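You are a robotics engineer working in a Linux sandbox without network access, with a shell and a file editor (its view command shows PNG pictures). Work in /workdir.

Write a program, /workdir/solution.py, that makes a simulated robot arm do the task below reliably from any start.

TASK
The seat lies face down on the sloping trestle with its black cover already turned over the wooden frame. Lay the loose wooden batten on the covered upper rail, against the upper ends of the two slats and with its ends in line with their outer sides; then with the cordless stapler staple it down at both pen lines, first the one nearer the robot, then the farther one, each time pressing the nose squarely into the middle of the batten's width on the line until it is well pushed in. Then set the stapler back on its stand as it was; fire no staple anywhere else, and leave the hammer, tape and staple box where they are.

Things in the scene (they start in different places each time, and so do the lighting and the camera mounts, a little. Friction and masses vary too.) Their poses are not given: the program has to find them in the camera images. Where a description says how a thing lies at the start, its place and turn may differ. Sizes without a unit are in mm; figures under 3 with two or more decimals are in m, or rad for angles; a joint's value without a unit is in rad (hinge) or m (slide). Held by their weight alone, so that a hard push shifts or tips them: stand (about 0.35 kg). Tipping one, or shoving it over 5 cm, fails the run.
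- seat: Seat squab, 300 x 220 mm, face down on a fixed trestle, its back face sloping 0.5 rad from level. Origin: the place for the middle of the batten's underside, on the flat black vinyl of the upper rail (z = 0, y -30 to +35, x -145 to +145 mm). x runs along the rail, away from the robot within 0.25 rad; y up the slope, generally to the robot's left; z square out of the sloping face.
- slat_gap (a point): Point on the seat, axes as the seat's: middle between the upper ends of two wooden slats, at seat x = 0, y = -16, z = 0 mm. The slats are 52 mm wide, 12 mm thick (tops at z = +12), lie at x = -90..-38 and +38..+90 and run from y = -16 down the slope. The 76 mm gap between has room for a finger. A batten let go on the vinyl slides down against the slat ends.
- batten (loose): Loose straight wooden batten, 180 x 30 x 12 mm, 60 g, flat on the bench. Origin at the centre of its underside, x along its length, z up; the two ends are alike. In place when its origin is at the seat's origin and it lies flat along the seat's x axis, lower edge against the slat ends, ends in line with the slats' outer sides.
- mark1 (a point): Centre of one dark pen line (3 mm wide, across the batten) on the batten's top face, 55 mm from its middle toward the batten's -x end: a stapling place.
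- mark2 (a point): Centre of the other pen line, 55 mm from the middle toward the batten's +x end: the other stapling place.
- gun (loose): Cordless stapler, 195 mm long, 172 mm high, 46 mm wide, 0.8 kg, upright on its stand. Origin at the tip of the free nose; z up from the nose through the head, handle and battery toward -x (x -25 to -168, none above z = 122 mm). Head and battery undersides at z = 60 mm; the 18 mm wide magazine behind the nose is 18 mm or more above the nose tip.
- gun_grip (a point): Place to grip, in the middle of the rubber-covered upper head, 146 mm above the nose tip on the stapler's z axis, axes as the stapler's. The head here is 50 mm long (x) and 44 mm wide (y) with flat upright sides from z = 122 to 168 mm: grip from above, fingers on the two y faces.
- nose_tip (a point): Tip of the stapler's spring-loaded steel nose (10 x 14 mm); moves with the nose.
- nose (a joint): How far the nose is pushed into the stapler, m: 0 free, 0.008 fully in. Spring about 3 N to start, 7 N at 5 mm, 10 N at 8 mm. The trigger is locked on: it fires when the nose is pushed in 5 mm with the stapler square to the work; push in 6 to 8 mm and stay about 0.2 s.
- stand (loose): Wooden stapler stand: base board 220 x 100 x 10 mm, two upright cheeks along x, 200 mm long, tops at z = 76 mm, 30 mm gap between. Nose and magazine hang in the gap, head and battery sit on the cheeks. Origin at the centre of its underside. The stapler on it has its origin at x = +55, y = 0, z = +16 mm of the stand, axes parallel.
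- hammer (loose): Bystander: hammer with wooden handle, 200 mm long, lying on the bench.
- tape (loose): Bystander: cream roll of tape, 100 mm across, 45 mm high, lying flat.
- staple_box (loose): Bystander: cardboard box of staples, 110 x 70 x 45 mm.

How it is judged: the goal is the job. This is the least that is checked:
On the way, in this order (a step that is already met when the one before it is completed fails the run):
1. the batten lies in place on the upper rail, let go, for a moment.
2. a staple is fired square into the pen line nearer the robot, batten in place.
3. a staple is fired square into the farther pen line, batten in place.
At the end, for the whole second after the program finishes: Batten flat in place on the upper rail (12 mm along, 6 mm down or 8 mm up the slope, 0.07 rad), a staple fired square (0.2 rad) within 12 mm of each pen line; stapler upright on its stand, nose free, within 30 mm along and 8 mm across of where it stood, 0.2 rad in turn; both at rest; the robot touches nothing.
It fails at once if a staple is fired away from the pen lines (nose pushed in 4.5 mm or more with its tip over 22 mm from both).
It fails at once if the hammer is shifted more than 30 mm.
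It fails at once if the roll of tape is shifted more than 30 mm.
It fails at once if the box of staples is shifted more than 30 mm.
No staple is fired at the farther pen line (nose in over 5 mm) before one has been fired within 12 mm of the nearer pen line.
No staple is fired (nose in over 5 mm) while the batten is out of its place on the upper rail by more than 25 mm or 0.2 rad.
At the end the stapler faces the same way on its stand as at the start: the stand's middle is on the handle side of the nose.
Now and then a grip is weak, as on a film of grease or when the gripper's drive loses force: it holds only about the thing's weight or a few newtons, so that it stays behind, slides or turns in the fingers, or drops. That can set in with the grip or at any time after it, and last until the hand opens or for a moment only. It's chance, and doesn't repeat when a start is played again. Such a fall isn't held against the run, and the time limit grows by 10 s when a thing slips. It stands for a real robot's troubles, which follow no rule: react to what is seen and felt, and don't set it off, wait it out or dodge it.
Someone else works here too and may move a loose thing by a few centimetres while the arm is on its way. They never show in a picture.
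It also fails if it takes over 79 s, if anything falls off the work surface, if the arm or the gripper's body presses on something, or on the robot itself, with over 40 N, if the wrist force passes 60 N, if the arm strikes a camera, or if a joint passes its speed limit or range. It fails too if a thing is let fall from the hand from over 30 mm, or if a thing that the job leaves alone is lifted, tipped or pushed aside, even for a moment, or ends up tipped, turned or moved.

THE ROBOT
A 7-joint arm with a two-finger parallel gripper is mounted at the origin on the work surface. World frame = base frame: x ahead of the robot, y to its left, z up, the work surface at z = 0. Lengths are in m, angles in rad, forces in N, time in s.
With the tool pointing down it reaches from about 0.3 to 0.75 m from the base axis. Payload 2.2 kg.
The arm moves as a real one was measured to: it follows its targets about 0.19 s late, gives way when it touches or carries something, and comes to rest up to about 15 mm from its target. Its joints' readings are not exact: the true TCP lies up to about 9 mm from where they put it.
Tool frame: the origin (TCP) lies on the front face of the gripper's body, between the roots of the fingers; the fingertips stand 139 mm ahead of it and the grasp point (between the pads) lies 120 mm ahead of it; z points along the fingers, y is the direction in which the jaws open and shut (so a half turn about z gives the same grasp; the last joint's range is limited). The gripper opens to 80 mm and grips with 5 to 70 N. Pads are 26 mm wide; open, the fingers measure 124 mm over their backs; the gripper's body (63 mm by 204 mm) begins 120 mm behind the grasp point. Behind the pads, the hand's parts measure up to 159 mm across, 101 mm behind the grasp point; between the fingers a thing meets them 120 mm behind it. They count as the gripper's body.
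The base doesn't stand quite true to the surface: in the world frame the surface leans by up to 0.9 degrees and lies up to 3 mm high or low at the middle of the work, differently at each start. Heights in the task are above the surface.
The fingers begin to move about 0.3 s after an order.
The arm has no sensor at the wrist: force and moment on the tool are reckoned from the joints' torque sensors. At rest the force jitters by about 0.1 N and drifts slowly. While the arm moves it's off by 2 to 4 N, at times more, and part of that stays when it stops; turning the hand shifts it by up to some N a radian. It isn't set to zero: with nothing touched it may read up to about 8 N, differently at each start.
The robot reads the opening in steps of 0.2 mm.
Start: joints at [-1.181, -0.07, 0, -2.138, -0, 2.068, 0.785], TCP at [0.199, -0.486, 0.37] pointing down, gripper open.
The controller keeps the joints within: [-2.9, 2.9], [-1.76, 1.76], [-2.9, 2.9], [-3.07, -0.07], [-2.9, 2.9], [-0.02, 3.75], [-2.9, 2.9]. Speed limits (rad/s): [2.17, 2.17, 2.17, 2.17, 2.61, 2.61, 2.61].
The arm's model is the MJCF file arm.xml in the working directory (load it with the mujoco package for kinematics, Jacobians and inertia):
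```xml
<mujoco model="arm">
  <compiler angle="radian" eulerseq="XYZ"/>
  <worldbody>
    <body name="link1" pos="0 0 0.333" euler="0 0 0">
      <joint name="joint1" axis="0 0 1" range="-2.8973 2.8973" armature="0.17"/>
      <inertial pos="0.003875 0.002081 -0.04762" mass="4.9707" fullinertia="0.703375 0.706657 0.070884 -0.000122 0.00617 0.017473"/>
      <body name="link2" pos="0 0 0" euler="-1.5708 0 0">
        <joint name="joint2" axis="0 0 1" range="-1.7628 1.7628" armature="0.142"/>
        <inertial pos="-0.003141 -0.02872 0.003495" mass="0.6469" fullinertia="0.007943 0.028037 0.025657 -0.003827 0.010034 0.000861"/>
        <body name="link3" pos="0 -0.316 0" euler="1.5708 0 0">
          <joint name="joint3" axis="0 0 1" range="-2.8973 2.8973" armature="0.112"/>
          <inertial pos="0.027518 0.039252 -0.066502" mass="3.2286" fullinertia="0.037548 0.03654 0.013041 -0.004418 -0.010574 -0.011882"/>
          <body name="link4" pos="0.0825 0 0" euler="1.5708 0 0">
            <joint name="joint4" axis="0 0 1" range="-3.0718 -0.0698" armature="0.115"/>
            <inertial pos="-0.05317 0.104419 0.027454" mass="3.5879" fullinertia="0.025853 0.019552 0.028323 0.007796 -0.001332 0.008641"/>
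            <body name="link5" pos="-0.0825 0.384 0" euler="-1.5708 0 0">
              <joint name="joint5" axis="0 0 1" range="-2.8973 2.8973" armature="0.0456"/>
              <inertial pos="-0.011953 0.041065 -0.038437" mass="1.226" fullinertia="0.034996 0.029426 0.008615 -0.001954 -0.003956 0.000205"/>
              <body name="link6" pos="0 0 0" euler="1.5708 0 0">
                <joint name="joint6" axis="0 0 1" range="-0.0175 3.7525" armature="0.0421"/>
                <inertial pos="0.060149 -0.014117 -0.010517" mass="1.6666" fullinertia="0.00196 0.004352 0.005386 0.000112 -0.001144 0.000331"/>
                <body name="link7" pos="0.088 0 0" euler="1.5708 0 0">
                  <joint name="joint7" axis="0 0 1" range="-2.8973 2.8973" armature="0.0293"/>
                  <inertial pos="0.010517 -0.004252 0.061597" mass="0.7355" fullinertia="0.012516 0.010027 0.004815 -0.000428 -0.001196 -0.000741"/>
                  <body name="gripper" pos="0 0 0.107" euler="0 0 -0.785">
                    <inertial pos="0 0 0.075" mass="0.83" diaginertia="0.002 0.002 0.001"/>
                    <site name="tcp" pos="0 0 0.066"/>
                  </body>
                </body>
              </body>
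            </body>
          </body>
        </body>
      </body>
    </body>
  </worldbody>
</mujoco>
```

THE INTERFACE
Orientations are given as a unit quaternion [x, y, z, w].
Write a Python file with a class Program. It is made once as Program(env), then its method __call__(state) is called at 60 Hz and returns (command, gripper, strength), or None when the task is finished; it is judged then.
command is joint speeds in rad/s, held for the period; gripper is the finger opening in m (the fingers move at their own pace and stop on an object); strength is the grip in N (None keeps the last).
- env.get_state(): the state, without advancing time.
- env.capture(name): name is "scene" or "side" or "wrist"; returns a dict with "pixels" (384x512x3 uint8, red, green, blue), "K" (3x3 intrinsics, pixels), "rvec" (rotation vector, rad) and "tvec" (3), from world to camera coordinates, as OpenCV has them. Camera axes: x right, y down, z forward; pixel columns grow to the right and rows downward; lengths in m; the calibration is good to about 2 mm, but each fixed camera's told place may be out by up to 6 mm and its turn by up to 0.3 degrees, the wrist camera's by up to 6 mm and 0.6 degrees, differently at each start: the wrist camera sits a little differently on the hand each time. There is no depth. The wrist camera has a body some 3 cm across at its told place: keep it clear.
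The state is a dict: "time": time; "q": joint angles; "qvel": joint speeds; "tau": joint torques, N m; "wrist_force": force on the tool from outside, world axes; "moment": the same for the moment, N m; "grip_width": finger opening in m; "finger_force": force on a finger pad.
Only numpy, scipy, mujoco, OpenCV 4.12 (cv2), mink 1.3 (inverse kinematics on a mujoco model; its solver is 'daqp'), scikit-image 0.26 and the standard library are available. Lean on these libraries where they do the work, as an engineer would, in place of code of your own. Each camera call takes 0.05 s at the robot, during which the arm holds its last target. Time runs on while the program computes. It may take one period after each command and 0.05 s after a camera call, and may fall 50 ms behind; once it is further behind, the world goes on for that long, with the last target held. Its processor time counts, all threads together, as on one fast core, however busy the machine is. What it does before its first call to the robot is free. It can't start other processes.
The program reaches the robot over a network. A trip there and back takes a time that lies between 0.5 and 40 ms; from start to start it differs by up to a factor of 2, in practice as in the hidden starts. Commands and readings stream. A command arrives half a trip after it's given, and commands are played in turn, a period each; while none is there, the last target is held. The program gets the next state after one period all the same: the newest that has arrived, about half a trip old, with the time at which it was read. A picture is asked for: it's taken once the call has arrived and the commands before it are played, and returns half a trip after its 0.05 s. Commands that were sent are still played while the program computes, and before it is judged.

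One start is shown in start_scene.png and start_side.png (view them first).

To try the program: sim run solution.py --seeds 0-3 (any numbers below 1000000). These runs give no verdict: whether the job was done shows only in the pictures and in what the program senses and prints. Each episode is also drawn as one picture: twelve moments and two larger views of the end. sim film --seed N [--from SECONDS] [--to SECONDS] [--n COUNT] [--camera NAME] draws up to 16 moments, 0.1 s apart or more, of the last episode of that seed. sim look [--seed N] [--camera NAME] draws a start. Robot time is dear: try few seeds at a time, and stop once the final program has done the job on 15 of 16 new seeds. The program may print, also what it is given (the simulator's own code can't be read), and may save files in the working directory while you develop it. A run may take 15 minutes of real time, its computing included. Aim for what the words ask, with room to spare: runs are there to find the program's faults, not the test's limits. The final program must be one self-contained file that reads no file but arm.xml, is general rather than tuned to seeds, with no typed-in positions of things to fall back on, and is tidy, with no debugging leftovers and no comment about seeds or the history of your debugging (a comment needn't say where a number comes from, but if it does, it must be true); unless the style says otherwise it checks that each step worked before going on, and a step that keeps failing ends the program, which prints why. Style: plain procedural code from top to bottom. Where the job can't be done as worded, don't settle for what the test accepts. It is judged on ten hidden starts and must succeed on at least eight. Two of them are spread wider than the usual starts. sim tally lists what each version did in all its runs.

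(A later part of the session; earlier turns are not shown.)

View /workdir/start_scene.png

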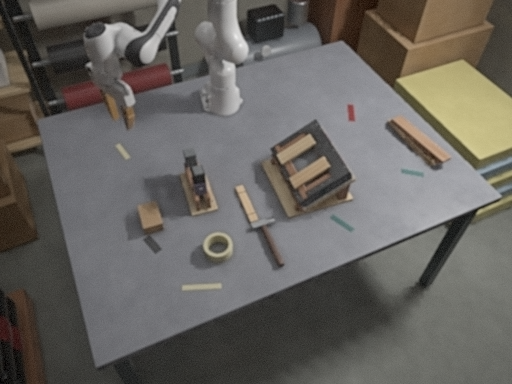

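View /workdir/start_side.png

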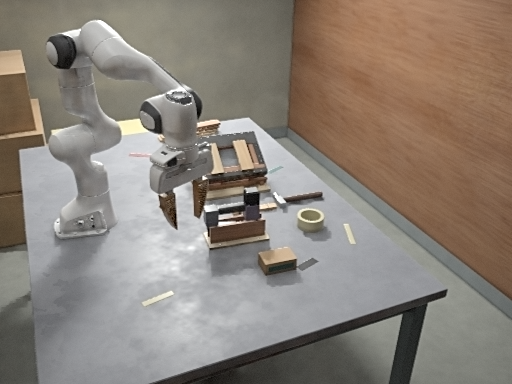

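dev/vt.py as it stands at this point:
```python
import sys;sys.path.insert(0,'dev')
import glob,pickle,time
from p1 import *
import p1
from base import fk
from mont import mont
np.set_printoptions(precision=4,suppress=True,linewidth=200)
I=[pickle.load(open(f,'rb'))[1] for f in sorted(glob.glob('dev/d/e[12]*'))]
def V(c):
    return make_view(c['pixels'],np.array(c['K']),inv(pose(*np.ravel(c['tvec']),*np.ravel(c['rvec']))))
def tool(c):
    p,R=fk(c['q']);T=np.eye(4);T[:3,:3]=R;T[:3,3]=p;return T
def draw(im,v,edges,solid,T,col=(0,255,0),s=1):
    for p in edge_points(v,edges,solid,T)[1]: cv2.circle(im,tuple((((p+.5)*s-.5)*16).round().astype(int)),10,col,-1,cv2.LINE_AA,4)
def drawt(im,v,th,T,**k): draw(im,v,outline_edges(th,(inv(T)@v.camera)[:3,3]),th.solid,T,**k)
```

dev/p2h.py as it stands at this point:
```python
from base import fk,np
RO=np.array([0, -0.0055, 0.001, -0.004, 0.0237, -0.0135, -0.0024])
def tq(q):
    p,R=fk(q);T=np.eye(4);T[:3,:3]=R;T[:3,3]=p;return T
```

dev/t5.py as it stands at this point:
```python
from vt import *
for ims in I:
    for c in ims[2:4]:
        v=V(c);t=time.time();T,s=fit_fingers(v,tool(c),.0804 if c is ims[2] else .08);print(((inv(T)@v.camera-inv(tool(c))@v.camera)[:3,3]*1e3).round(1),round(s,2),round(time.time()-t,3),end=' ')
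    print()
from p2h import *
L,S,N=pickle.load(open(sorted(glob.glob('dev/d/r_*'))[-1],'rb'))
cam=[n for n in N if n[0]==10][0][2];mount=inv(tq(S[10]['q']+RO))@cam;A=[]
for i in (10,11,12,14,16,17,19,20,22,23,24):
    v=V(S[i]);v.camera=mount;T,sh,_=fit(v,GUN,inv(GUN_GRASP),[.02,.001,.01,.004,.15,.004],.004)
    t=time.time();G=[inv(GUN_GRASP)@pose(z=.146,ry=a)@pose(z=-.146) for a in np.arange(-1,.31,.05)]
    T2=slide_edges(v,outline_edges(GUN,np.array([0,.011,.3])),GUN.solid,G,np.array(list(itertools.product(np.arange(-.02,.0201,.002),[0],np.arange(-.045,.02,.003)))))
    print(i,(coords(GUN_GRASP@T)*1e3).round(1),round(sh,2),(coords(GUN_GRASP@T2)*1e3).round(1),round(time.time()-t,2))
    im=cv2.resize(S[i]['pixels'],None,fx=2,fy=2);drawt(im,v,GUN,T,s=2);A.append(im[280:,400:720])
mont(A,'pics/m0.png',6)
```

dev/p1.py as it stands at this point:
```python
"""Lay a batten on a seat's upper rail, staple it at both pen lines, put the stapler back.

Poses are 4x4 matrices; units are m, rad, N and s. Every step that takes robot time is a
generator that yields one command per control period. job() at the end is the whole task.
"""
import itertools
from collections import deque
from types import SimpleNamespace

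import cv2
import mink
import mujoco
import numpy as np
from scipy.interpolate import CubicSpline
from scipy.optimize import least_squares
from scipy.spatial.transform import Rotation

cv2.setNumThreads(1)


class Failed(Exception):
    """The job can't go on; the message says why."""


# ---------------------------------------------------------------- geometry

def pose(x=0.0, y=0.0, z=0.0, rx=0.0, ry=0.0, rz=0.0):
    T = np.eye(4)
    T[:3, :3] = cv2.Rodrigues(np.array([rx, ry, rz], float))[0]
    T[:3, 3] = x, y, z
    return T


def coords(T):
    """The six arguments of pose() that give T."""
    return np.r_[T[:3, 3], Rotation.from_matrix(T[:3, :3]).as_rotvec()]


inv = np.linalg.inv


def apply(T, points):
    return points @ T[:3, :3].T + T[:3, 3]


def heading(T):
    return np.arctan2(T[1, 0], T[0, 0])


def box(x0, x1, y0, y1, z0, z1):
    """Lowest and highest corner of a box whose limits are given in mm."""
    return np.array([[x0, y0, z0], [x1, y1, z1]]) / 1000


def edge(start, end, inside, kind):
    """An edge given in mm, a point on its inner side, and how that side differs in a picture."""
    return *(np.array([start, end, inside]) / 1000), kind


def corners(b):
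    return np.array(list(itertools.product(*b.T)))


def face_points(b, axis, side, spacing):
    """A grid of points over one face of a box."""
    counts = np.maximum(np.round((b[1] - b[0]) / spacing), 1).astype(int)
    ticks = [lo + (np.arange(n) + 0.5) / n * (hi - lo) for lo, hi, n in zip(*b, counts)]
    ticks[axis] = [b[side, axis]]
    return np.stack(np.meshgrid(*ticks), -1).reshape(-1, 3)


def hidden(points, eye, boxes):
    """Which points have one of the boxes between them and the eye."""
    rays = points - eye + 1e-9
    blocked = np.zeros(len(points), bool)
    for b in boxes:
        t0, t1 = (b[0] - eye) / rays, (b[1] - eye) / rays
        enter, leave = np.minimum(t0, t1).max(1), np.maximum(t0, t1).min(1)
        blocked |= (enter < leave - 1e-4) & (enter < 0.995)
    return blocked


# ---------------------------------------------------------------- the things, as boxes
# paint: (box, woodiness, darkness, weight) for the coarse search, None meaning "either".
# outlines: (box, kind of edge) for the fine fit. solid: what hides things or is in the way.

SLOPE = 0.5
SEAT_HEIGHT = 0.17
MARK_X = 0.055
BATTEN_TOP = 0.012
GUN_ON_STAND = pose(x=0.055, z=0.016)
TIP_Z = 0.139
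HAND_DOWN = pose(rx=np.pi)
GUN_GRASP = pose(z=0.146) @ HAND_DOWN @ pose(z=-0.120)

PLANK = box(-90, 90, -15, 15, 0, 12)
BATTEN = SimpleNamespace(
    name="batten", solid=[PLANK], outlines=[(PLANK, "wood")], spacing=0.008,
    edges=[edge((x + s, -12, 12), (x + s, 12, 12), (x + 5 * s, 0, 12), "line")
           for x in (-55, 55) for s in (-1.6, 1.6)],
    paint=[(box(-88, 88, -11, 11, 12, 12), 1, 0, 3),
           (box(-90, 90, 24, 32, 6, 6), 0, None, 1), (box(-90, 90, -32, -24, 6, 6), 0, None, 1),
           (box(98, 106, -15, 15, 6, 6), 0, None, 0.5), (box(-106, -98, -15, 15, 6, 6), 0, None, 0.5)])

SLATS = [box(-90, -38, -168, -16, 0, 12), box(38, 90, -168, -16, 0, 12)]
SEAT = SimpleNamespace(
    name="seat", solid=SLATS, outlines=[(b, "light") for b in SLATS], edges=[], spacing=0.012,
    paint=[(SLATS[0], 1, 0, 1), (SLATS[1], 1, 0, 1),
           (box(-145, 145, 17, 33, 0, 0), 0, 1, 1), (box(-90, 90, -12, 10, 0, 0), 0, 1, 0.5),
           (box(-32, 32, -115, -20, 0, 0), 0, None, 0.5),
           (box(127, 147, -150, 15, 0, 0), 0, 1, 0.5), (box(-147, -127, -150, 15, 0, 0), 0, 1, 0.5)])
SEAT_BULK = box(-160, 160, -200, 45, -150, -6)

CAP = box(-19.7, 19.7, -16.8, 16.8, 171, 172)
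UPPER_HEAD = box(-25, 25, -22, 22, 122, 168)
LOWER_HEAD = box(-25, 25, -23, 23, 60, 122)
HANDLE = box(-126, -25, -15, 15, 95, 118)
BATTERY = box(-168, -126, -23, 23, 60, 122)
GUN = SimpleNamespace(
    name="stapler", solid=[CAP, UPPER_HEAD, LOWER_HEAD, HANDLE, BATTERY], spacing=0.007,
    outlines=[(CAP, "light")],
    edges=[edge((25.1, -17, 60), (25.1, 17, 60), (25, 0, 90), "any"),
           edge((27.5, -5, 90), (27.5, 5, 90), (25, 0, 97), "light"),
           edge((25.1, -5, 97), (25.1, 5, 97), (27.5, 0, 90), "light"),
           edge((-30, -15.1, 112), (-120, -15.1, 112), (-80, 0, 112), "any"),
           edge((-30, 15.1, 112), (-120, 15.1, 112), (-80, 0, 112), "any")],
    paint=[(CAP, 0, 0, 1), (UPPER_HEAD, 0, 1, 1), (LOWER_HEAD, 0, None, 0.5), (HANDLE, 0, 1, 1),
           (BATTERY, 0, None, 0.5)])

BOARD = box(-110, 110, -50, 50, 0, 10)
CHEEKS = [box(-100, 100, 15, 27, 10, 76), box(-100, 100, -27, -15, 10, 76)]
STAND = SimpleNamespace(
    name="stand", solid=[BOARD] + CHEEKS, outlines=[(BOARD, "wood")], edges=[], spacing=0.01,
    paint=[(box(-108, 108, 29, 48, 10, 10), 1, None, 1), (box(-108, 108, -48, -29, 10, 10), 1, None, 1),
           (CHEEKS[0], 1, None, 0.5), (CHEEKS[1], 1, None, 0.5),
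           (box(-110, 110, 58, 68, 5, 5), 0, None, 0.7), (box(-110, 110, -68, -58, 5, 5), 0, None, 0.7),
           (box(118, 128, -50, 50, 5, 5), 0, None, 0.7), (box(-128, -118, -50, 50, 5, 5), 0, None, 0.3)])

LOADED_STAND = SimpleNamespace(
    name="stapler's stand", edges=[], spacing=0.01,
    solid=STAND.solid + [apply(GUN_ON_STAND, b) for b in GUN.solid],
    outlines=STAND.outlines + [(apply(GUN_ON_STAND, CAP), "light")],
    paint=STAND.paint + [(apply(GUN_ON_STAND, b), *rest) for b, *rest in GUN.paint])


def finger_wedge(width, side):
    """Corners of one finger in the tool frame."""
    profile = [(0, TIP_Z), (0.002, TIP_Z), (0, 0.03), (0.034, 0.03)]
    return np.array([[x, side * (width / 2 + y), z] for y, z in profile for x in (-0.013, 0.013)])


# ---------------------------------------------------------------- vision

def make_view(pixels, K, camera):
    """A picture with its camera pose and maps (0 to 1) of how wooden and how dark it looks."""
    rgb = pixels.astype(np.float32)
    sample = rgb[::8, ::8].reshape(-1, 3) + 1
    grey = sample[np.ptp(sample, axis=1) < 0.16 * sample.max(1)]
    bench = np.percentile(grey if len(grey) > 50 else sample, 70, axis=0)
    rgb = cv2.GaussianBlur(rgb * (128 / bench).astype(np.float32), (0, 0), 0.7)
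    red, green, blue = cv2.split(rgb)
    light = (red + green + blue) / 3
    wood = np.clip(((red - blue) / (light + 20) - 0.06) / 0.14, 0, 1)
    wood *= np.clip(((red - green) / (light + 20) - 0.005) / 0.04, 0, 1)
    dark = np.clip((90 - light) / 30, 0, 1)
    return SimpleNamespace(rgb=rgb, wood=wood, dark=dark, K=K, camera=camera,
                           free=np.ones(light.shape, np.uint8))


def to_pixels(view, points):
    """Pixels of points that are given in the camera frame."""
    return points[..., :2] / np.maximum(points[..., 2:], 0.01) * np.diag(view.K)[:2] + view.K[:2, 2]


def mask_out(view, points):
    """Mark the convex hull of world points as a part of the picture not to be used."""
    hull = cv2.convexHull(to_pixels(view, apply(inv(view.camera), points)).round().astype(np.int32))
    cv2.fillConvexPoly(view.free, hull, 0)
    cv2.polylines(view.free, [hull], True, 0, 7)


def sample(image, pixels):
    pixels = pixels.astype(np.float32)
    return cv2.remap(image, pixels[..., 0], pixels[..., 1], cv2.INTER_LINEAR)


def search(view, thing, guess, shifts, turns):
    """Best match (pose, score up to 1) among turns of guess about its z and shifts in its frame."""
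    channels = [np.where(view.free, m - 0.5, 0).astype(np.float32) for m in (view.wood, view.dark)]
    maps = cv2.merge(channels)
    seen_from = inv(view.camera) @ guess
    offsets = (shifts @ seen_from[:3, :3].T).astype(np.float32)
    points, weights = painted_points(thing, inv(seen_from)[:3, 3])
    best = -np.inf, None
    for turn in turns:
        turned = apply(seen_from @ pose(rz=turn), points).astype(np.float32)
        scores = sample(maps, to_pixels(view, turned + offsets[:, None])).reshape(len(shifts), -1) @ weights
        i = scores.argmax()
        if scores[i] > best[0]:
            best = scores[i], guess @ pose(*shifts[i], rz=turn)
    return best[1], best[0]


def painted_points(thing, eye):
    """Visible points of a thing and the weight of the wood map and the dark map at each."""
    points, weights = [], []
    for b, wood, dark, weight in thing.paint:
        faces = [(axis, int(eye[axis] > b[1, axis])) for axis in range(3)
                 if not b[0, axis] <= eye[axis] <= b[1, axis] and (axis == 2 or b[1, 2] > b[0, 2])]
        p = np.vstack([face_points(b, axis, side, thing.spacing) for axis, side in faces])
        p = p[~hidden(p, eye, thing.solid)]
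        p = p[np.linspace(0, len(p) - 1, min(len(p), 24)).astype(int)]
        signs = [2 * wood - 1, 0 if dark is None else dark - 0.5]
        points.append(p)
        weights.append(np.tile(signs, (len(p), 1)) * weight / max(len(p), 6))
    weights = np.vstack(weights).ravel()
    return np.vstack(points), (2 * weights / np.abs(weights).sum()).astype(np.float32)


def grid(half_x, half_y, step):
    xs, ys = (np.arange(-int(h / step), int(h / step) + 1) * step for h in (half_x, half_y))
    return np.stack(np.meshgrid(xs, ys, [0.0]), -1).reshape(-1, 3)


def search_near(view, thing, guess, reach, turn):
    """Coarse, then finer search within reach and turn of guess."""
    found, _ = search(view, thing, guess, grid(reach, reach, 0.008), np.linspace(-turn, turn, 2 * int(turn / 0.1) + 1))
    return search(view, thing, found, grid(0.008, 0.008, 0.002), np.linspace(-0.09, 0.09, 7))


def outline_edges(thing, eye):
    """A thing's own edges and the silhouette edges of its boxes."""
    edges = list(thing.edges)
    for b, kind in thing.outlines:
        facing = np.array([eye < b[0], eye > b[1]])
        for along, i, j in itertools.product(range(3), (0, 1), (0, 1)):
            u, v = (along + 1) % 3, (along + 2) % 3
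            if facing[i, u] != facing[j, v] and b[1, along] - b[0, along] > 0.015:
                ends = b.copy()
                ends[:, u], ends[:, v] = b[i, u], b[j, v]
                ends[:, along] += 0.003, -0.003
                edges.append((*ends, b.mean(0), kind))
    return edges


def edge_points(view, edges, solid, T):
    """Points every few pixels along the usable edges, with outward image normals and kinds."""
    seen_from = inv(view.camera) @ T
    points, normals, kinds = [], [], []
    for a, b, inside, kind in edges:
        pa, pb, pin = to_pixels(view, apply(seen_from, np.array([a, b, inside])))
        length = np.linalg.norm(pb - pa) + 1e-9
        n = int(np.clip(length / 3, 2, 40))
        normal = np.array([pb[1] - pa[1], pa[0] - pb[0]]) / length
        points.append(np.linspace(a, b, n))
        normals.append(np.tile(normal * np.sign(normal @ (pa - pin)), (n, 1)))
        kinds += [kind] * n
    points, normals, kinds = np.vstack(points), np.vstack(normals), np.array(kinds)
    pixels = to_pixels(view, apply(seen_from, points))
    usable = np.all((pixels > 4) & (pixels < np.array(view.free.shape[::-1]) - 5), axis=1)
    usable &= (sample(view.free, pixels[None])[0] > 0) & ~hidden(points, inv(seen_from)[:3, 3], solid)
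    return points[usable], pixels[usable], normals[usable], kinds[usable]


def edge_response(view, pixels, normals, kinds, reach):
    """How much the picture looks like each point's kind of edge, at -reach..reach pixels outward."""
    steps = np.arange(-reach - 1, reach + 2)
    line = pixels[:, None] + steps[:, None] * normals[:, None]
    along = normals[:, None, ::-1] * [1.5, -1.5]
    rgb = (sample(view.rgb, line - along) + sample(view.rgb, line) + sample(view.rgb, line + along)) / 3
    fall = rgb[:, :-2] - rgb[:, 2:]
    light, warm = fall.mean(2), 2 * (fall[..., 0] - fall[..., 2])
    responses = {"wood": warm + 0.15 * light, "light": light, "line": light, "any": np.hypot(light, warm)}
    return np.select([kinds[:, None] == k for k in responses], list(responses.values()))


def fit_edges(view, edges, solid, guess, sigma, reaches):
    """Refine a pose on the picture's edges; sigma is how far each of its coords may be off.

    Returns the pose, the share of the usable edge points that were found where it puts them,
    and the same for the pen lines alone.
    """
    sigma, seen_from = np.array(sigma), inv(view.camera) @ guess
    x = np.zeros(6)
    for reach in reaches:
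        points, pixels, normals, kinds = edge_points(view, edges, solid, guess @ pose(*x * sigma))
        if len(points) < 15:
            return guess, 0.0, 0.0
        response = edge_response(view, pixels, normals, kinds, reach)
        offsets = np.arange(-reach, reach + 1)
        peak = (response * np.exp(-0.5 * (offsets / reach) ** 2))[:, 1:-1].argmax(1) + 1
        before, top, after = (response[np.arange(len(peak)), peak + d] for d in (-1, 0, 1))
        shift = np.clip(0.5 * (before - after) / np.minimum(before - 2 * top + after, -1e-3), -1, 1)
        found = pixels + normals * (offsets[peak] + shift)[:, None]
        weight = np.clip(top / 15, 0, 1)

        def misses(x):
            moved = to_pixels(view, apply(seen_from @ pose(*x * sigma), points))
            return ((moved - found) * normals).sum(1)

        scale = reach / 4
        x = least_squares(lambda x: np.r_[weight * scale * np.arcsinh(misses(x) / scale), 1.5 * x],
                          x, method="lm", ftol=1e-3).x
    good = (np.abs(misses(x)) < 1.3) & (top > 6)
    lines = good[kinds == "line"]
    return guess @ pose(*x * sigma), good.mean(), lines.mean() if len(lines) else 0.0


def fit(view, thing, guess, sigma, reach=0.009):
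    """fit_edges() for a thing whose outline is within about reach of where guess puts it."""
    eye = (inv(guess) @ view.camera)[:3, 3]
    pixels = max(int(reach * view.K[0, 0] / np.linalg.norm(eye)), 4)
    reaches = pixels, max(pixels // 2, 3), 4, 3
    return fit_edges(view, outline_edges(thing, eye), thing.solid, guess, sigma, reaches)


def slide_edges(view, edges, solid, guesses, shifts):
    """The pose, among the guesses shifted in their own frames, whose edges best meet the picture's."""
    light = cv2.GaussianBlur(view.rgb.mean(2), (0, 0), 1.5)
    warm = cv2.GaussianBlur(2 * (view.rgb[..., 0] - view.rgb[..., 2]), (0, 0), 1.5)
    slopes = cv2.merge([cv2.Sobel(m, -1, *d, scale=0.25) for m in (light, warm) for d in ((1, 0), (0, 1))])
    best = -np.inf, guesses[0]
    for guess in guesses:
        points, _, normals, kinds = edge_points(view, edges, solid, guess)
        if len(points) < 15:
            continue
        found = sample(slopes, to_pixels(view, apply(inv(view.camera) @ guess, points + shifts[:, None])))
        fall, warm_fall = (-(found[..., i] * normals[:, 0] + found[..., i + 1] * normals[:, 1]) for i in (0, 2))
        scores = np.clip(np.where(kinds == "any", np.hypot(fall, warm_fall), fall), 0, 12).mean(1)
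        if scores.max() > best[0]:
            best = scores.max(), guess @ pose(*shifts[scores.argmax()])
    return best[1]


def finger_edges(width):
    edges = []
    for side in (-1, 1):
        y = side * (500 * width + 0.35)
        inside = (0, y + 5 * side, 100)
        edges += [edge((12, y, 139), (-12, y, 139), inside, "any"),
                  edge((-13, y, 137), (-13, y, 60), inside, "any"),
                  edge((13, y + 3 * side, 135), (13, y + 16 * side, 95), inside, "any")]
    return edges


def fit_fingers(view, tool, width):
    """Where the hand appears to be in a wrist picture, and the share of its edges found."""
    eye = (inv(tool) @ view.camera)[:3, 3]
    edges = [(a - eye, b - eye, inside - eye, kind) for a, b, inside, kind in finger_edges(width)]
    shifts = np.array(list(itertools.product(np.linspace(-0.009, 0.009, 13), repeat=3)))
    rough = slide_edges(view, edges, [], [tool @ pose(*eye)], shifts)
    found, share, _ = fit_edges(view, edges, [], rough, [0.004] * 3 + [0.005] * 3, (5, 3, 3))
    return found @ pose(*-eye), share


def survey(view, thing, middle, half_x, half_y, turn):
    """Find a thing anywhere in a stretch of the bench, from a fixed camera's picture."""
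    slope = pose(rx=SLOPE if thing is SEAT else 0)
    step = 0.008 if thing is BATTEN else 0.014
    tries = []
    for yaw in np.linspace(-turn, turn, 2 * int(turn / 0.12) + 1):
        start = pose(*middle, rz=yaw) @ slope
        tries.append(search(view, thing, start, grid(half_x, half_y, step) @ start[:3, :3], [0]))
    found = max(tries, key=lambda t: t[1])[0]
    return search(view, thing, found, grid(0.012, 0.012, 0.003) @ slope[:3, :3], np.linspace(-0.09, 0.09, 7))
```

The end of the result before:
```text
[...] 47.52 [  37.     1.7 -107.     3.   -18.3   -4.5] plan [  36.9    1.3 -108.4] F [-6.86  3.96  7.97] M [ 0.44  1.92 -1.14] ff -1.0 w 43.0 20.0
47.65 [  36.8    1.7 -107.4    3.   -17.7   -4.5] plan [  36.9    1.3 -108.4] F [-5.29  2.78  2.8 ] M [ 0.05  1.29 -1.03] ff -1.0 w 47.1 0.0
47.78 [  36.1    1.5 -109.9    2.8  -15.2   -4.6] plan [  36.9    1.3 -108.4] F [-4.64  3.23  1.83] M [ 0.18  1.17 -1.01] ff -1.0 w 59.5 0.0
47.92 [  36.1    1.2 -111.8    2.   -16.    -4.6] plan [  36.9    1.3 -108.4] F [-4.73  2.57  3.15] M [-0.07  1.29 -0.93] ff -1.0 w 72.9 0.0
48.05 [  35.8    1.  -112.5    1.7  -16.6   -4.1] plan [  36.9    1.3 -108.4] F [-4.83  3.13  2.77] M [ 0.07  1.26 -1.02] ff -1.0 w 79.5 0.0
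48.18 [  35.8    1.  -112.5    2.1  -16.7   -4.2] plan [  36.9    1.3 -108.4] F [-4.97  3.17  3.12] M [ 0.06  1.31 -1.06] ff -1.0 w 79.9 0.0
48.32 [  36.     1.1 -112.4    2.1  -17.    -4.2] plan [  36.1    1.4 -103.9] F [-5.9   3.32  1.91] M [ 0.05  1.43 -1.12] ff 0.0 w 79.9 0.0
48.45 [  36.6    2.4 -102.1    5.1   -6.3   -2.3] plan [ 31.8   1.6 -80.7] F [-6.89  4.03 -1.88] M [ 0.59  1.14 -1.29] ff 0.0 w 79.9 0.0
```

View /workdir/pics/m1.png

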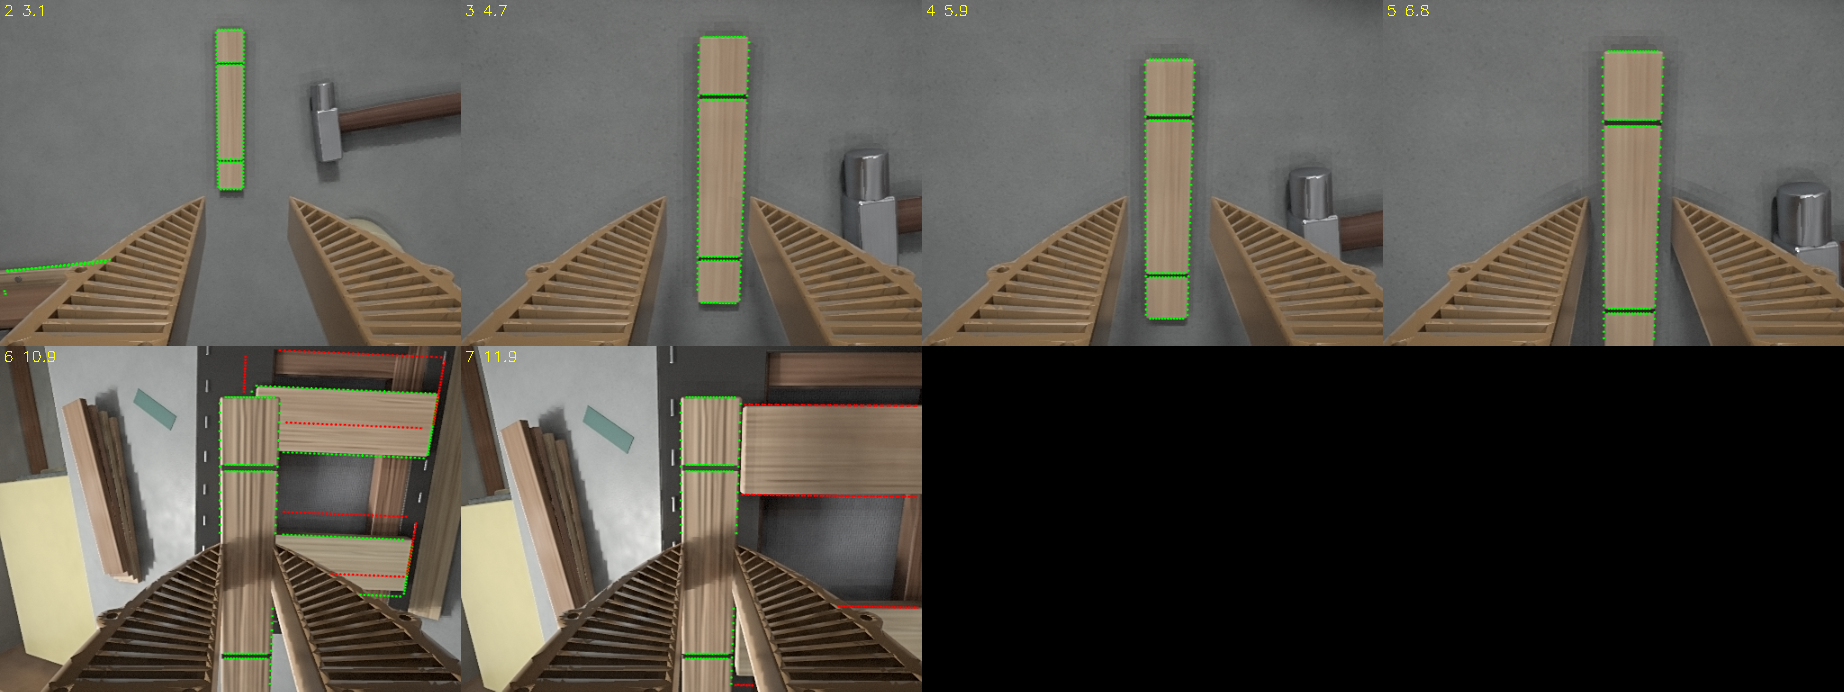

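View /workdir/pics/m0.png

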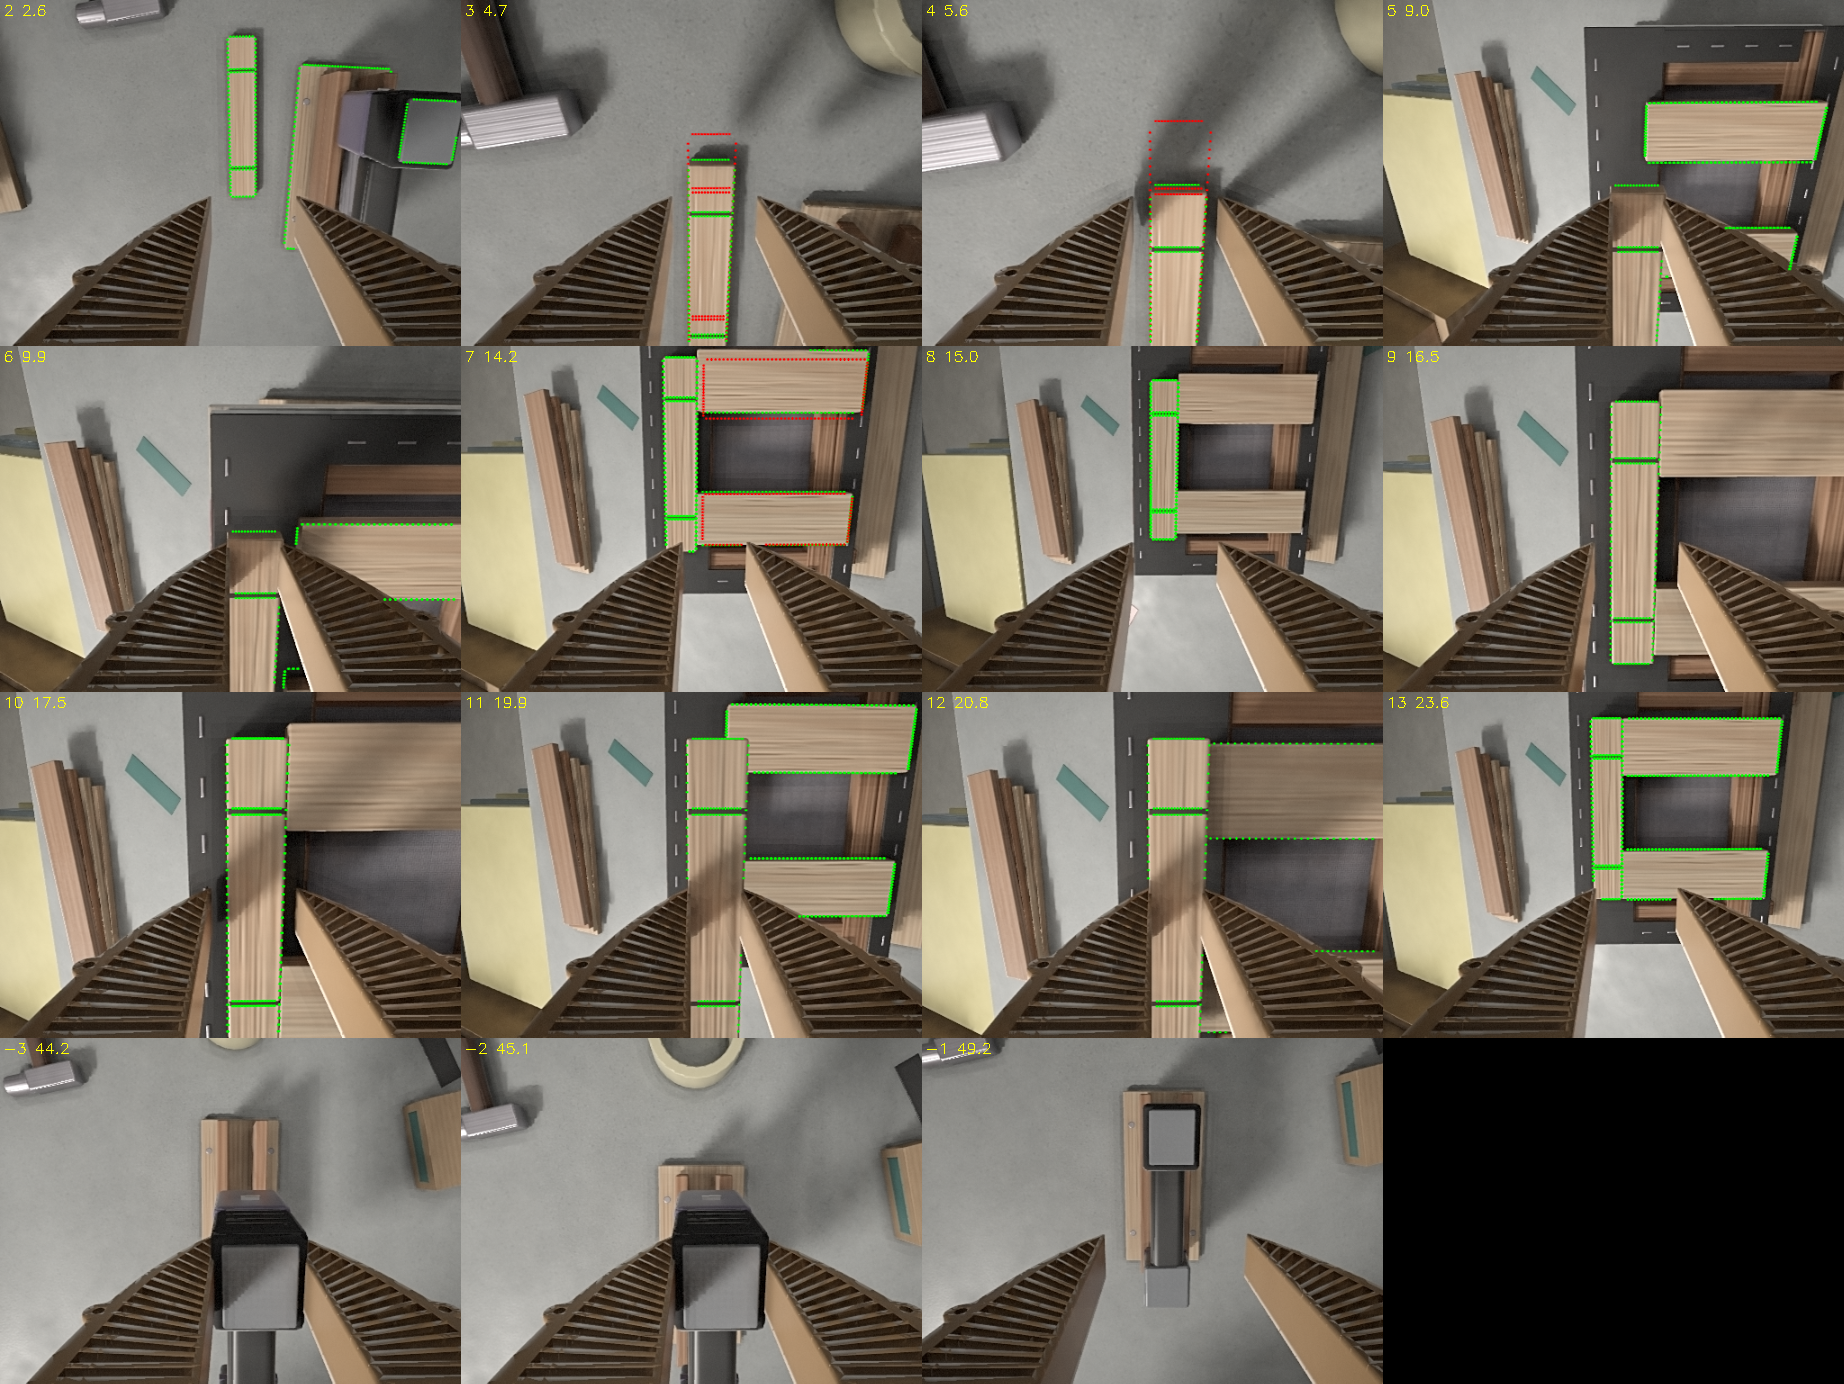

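```bash
cd /workdir; cat > dev/t6.py <<'E'
from vt import *
from p2h import *
H=[]
for f in sorted(glob.glob('dev/d/r_*')):
    L,S,N=pickle.load(open(f,'rb'))
    if not N: continue
    k,_,cam,*_=N[0];mount=inv(tq(S[k]['q']+RO))@cam
    for i,c in enumerate(S):
        if c['name']=='wrist' and .040<c['w']<.0445: H.append((f,i,c,mount))
pickle.dump(H,open('dev/d/held.pkl','wb'));print(len(H))
A=[]
for f,i,c,m in H[::2]:
    v=V(c);u=to_pixels(v,apply(inv(m)@inv(GUN_GRASP),np.array([.025,0,.06]))).astype(int)
    A.append(np.clip(v.rgb,0,255).astype(np.uint8)[u[1]-25:u[1]+75,u[0]-55:u[0]+55])
mont(A,'pics/m0.png',7,2.5)
E
python dev/t6.py
```

View /workdir/pics/m0.png

```text
63
```

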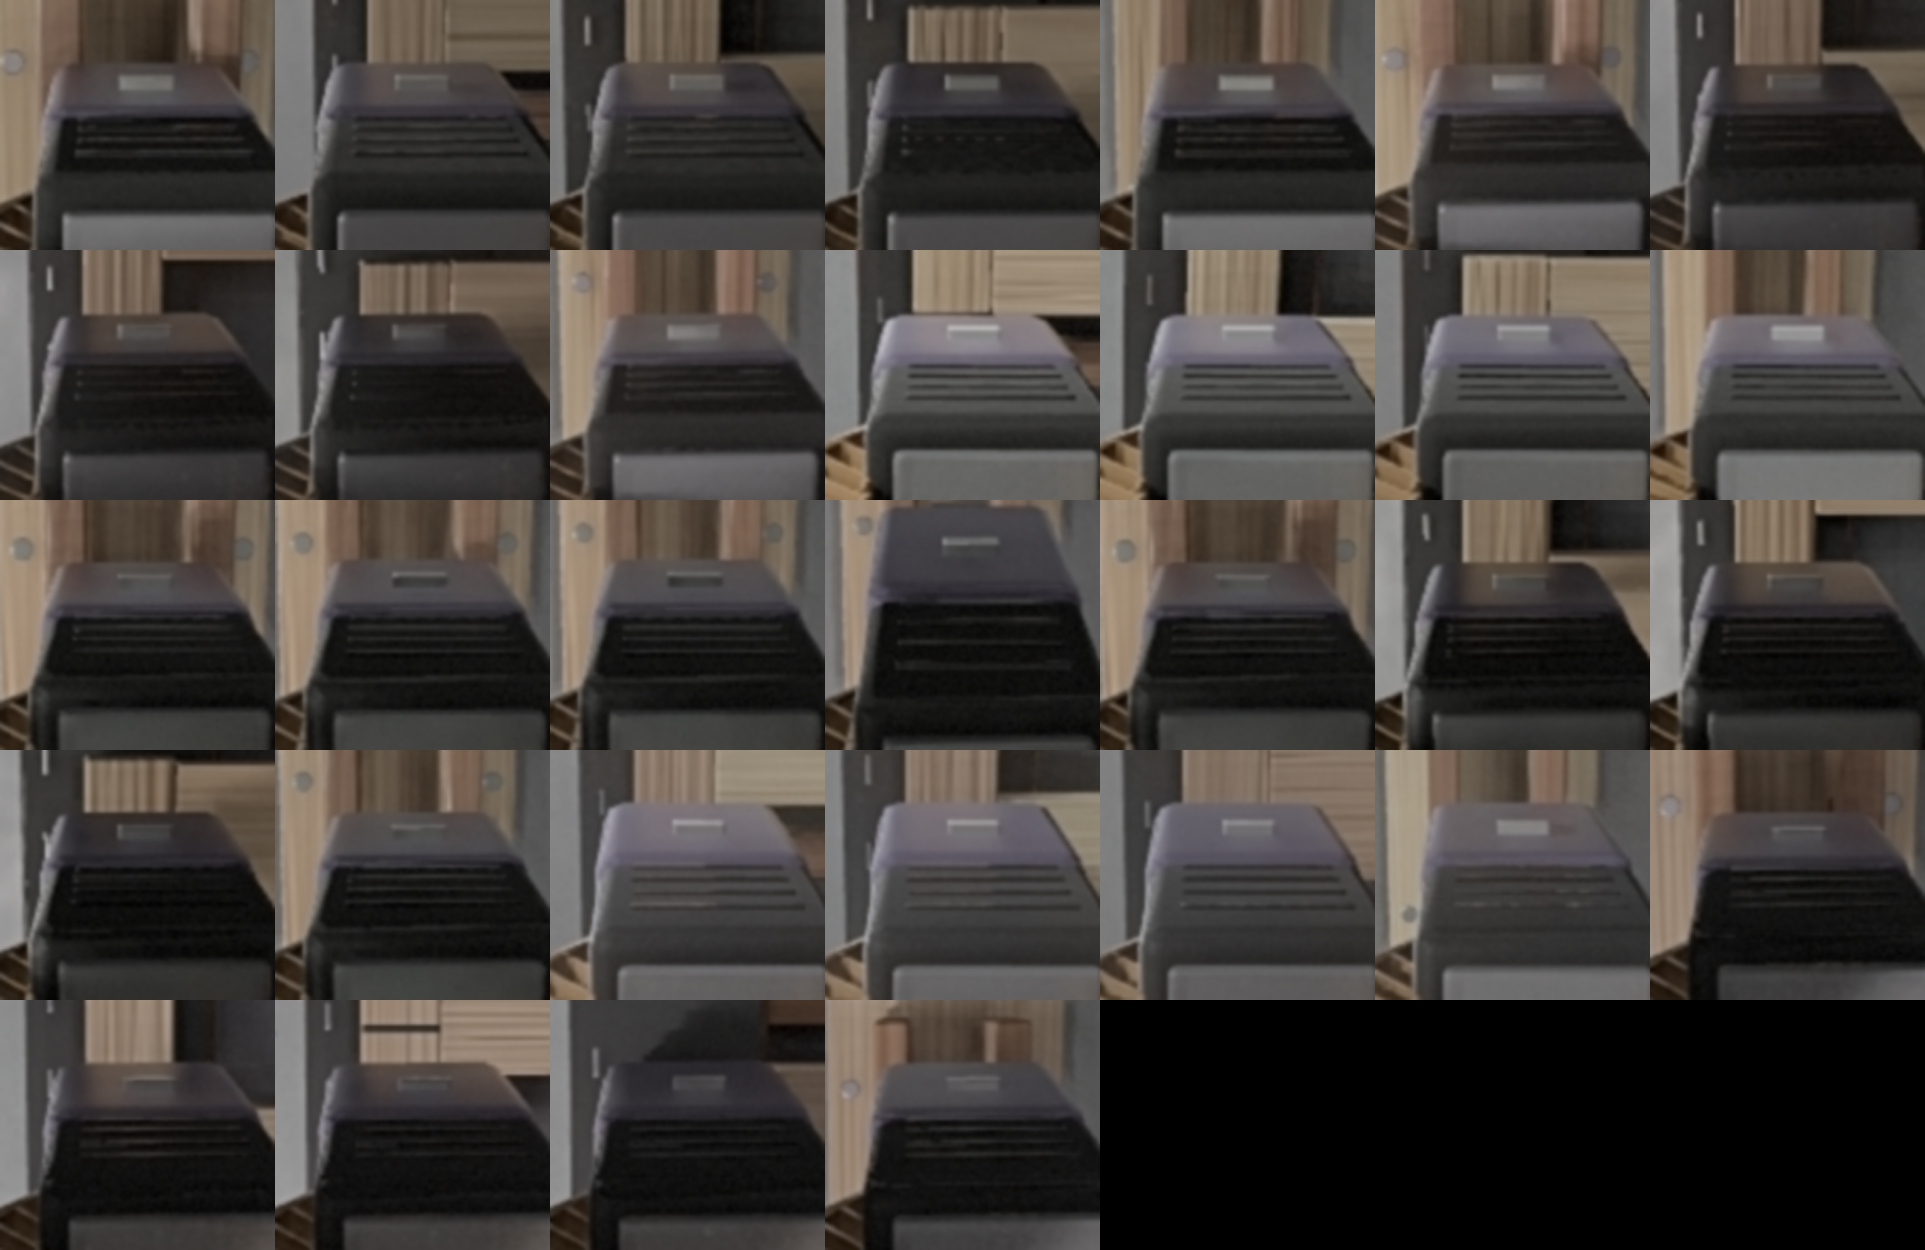

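```bash
cd /workdir; python - <<'E'
def rep(s,a,b):
    assert a in s,a
    return s.replace(a,b)
s=open('dev/p1.py').read()
i=s.index('    edges=[edge((25.1, -17');j=s.index('           edge((-30, -15.1')
s=s[:i]+'''    edges=[edge((25.1, -18, 60), (25.1, 18, 60), (25, 0, 90), "purple"),
           edge((25.1, -18, 124), (25.1, 18, 124), (25, 0, 90), "purple"),
'''+s[j:]
i=s.index('def outline_edges');j=s.index('def edge_points')
s=s[:i]+'''def outline_edges(thing, eye):
    """A thing's own edges and the rims of its boxes' tops, less those a visible side face blurs."""
    edges = list(thing.edges)
    for b, kind in thing.outlines:
        for across, side in itertools.product((0, 1), (0, 1)):
            ends = b.copy()
            ends[:, across], ends[:, 2] = b[side, across], b[1, 2]
            ends[:, 1 - across] += 0.003, -0.003
            ray = eye - ends.mean(0)
            face_angle = max(ray[across] * (2 * side - 1), 0) * (b[1, 2] - b[0, 2]) / (ray @ ray)
            if face_angle < 0.008:
                ends[:, 2] -= (face_angle > 0) * (b[1, 2] - b[0, 2]) / 2
                edges.append((*ends, np.r_[b.mean(0)[:2], ends[0, 2]], kind))
    return edges


'''+s[j:]
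i=s.index('def edge_response');j=s.index('def fit_edges')
s=s[:i]+'''def edge_strength(fall, kinds):
    """How well a fall in colour from inside to outside suits each kind of edge; kinds must broadcast."""
    red, green, blue = np.moveaxis(fall, -1, 0)
    light, warm = (red + green + blue) / 3, 2 * (red - blue)
    strengths = {"wood": warm + 0.15 * light, "light": light, "line": light,
                 "purple": 4 * blue - red - 3 * green, "any": np.hypot(light, warm)}
    return np.select([np.broadcast_to(kinds == k, light.shape) for k in strengths], list(strengths.values()))


def edge_response(view, pixels, normals, kinds, reach):
    """The edge strength at -reach..reach pixels outward of each point."""
    line = pixels[:, None] + np.arange(-reach - 1, reach + 2)[:, None] * normals[:, None]
    along = normals[:, None, ::-1] * [1.5, -1.5]
    rgb = (sample(view.rgb, line - along) + sample(view.rgb, line) + sample(view.rgb, line + along)) / 3
    return edge_strength(rgb[:, :-2] - rgb[:, 2:], kinds[:, None])


'''+s[j:]
i=s.index('    light = cv2.GaussianBlur(view.rgb.mean');j=s.index('        if scores.max() > best[0]')
s=s[:i]+'''    rgb = cv2.GaussianBlur(view.rgb, (0, 0), 1.2)
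    best = -np.inf, guesses[0]
    for guess in guesses:
        points, _, normals, kinds = (a[::2] for a in edge_points(view, edges, solid, guess))
        if len(points) < 15:
            continue
        pixels = to_pixels(view, apply(inv(view.camera) @ guess, points + shifts[:, None]))
        fall = sample(rgb, pixels - 2 * normals) - sample(rgb, pixels + 2 * normals)
        scores = np.clip(edge_strength(fall, kinds), -5, 18).mean(1)
'''+s[j:]
s=rep(s,"n = int(np.clip(length / 3, 2, 40))",'n = int(np.clip(length / (1.5 if kind == "purple" else 3), 2, 40))')
open('dev/p1.py','w').write(s)
E
cat > dev/t7.py <<'E'
from vt import *
SG=[0.02, 0.0007, 0.01, 0.002, 0.15, 0.003]
np.set_printoptions(precision=1)
for f,i,c,m in pickle.load(open('dev/d/held.pkl','rb')):
    v=V(c);v.camera=m;T,sh,_=fit(v,GUN,inv(GUN_GRASP),SG,.003)
    t=time.time();G=[inv(GUN_GRASP)@pose(z=.146,ry=a)@pose(z=-.146) for a in np.arange(-.81,.4,.03)]
    R=slide_edges(v,outline_edges(GUN,np.array([0,.011,.3])),GUN.solid,G,np.array(list(itertools.product(np.arange(-.0145,.015,.001),[0],np.arange(-.044,.02,.003)))))
    T2,s2,_=fit(v,GUN,R,SG,.003)
    print(f[-9:-4],i,(coords(GUN_GRASP@T)*1e3)[[0,1,2,4]],round(sh,2),(coords(GUN_GRASP@T2)*1e3)[[0,2,4]],round(s2,2),round(time.time()-t,2))
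E
python dev/t7.py; sed -i '/^from p2h/,$d' dev/t5.py; python dev/t5.py
```

```text
14662 11 [ 0.6  0.6  0.4 -2.1] 0.94 [ 0.6  0.4 -2.1] 0.94 0.23
14662 12 [ 0.8  0.4  0.3 -3.5] 0.94 [ 0.8  0.3 -3.6] 0.94 0.22
14662 14 [0.4 0.3 1.7 4.9] 0.82 [0.4 1.7 4.9] 0.82 0.19
14662 16 [0.2 0.3 1.7 5.1] 0.83 [0.2 1.7 5.2] 0.84 0.22
14662 17 [0.6 0.3 1.6 2.4] 0.83 [0.6 1.6 2.5] 0.83 0.2
14662 19 [ 0.7  0.4  1.  -0.8] 0.9 [ 0.7  1.  -0.8] 0.9 0.2
14662 20 [ 1.1  0.4  1.  -3.7] 0.9 [ 1.1  1.  -3.8] 0.92 0.22
14662 22 [ 2.4  0.3  2.2 -5.4] 0.77 [ 2.4  2.2 -5.4] 0.77 0.21
14662 23 [ 0.8  0.4  0.2 -3.4] 0.94 [ 0.8  0.2 -3.4] 0.94 0.21
14662 24 [ 0.8  0.4  0.2 -3.7] 0.94 [ 0.8  0.2 -3.7] 0.94 0.21
83242 11 [-0.1  0.4 -1.  -3.5] 0.97 [-0.1 -1.1 -3.4] 0.99 0.2
83242 12 [  2.5   0.4   0.1 -15.2] 0.75 [  2.5   0.1 -15.3] 0.75 0.2
83242 13 [-0.4  0.3 -0.6 -0.1] 0.91 [-0.4 -0.6 -0.2] 0.91 0.22
83242 14 [-0.5  0.3 -0.7 -0.1] 0.94 [-0.4 -0.7 -0.1] 0.94 0.21
83242 15 [-0.1  0.3 -0.6 -1.8] 0.9 [-15.8   1.5  89.6] 0.7 0.21
83242 16 [ 0.   0.6 -0.5 -1.9] 0.98 [ 0.  -0.5 -1.9] 0.98 0.23
83242 17 [ 0.2  0.6 -0.6 -3.4] 0.98 [ 0.2 -0.6 -3.5] 0.98 0.21
83242 18 [-0.1  0.4 -1.2 -3.4] 0.99 [-0.1 -1.2 -3.5] 1.0 0.2
83242 19 [ 0.   0.4 -1.2 -4.1] 0.99 [ 0.  -1.2 -4.1] 0.99 0.19
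84187 11 [-0.3  0.1 -0.8 -1.8] 0.97 [-0.3 -0.8 -1.9] 0.97 0.2
84187 12 [-0.1  0.1 -0.6 -2.4] 0.91 [-0.1 -0.6 -2.5] 0.89 0.21
84187 13 [-0.8  0.1 -0.4  2.6] 0.98 [-0.8 -0.4  2.7] 0.98 0.23
84187 14 [-0.3  0.1 -0.3 -0.4] 0.94 [-0.3 -0.3 -0.4] 0.93 0.23
84187 15 [-0.8  0.1 -0.5  2.4] 0.94 [-1.  -0.5  3.7] 0.93 0.23
84187 16 [-0.4 -0.  -0.7 -0.8] 0.87 [-0.4 -0.6 -0.6] 0.89 0.21
84187 17 [-0.4 -0.  -0.6 -0.7] 0.86 [-0.4 -0.6 -0.4] 0.89 0.24
84187 18 [-0.2  0.2 -0.8 -2.2] 0.97 [-0.2 -0.9 -2.3] 0.97 0.23
84187 19 [-0.3  0.2 -0.9 -2.1] 0.97 [-0.3 -0.9 -2.2] 0.97 0.24
92838 8 [ 0.1  0.4 -0.3  3.2] 0.93 [ 0.1 -0.3  3.2] 0.93 0.22
92838 9 [ 1.4  0.4 -0.3 -5. ] 0.93 [ 1.4 -0.3 -5. ] 0.93 0.23
92838 10 [ 1.4  0.4 -0.4 -5.8] 0.94 [ 1.4 -0.4 -5.8] 0.94 0.22
92838 11 [ 1.5  0.4 -0.5 -6.2] 0.96 [ 1.5 -0.5 -6.2] 0.96 0.2
92838 12 [ 1.6  0.4 -0.7 -8.2] 0.97 [ 1.6 -0.7 -8.2] 0.97 0.22
92838 13 [ 1.6  0.4 -0.8 -8.4] 0.96 [ 1.6 -0.8 -8.4] 0.96 0.23
92838 14 [  22.5    0.5   -0.7 -150.9] 0.75 [  27.8   -0.2 -187.6] 0.83 0.22
92838 15 [  23.3    0.5   -0.4 -154.9] 0.75 [  27.8   -0.1 -186.8] 0.83 0.21
47039 11 [ 0.1  0.4 -0.4  2.7] 0.91 [ 0.1 -0.4  2.7] 0.91 0.19
47039 12 [  2.    0.3  -0.7 -11.6] 0.74 [  2.   -0.7 -11.7] 0.74 0.23
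47039 13 [ 0.   0.3 -1.  -0.6] 0.96 [-0.  -1.1 -0.5] 0.96 0.22
47039 14 [ 0.1  0.4 -0.1  3.1] 0.81 [ 0.1 -0.1  3.1] 0.82 0.22
47039 15 [-0.1  0.3 -0.1  4.4] 0.72 [-17.3   1.4 103. ] 0.68 0.23
47039 16 [ 0.2  0.3 -0.1  3.2] 0.82 [ 0.2 -0.1  3.2] 0.82 0.23
47039 17 [0.2 0.3 0.1 3.4] 0.82 [0.1 0.1 3.6] 0.8 0.23
47039 18 [ 0.3  0.4 -1.2 -1.8] 0.96 [ 0.3 -1.2 -1.9] 0.96 0.19
47039 19 [ 0.3  0.4 -1.2 -2.1] 0.96 [ 0.3 -1.2 -2.2] 0.96 0.21
55147 14 [ 0.1  0.2 -1.4 -4.7] 0.98 [ 0.1 -1.4 -4.7] 0.98 0.21
55147 15 [  4.3   0.1  -2.7 -30.8] 0.97 [  4.3  -2.8 -31. ] 0.97 0.23
55147 16 [  4.4   0.1  -2.9 -32. ] 0.97 [  4.4  -2.9 -32.2] 0.97 0.23
55147 17 [  4.5   0.1  -2.6 -32.6] 0.98 [  4.5  -2.7 -32.9] 0.98 0.22
55147 18 [  4.6   0.1  -2.9 -33.2] 0.96 [  4.6  -2.9 -33.7] 0.96 0.22
55147 19 [  4.4  -0.   -3.1 -33. ] 0.96 [  4.4  -3.1 -33.2] 0.93 0.22
55147 20 [  4.5  -0.   -2.8 -33.1] 0.97 [  4.5  -2.8 -33.4] 0.97 0.23
55147 21 [  4.6   0.1  -3.2 -35.3] 0.97 [  4.6  -3.2 -35.5] 0.97 0.23
55147 22 [  4.7   0.2  -3.4 -36.9] 0.95 [  4.7  -3.4 -37.1] 0.95 0.23
57733 17 [ 0.4  0.3 -0.2 -0.5] 0.79 [0.3 0.1 1.5] 0.78 0.25
57733 18 [  4.3   0.3   0.8 -19.3] 0.69 [-17.5   1.5 104. ] 0.74 0.22
57733 19 [-1.5  0.3  0.3 13.1] 0.9 [-17.8   1.7 106.6] 0.74 0.23
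57733 20 [-1.5  0.3  0.3 12.7] 0.83 [-17.7   1.6 105.1] 0.73 0.23
57733 21 [-1.1  0.4  0.5 10.8] 0.9 [-16.9   1.6 101.5] 0.7 0.25
57733 22 [-1.   0.4  0.3 10.1] 0.97 [-1.   0.3 10.2] 0.97 0.23
57733 23 [-1.1  0.4  0.4 10. ] 0.75 [-18.1   1.5 107.1] 0.59 0.24
57733 24 [ 0.5  0.3 -0.8 -4.3] 0.99 [ 0.5 -0.8 -4.3] 0.99 0.22
57733 25 [ 0.5  0.4 -0.6 -3.8] 0.96 [ 0.5 -0.6 -3.8] 0.96 0.24
[1.7 3.3 0.7] 0.91 0.027 [1.9 4.  0.1] 0.9 0.023 
[ 4.  -1.1 -1.4] 0.86 0.023 [ 3.9 -1.  -1.2] 0.81 0.03 
[-0.9 -1.2  1.8] 0.86 0.024 [-1.  -1.2  1.7] 0.81 0.023 
[-0.1 -2.8  4. ] 0.84 0.023 [ 1.4 -2.3  3.5] 0.78 0.026 
[-2.1 -0.9 -5.4] 0.86 0.022 [-2.1 -1.1 -5.3] 0.84 0.023 
[-3.9 -1.4 -3.6] 0.89 0.023 [-4.5 -1.8 -3.6] 0.87 0.023 
[0.5 1.4 0.9] 0.71 0.023 [0.3 1.5 0.7] 0.84 0.023 
[1.1 2.  1. ] 0.86 0.022 [ 2.4  2.5 -0.5] 0.85 0.028
```

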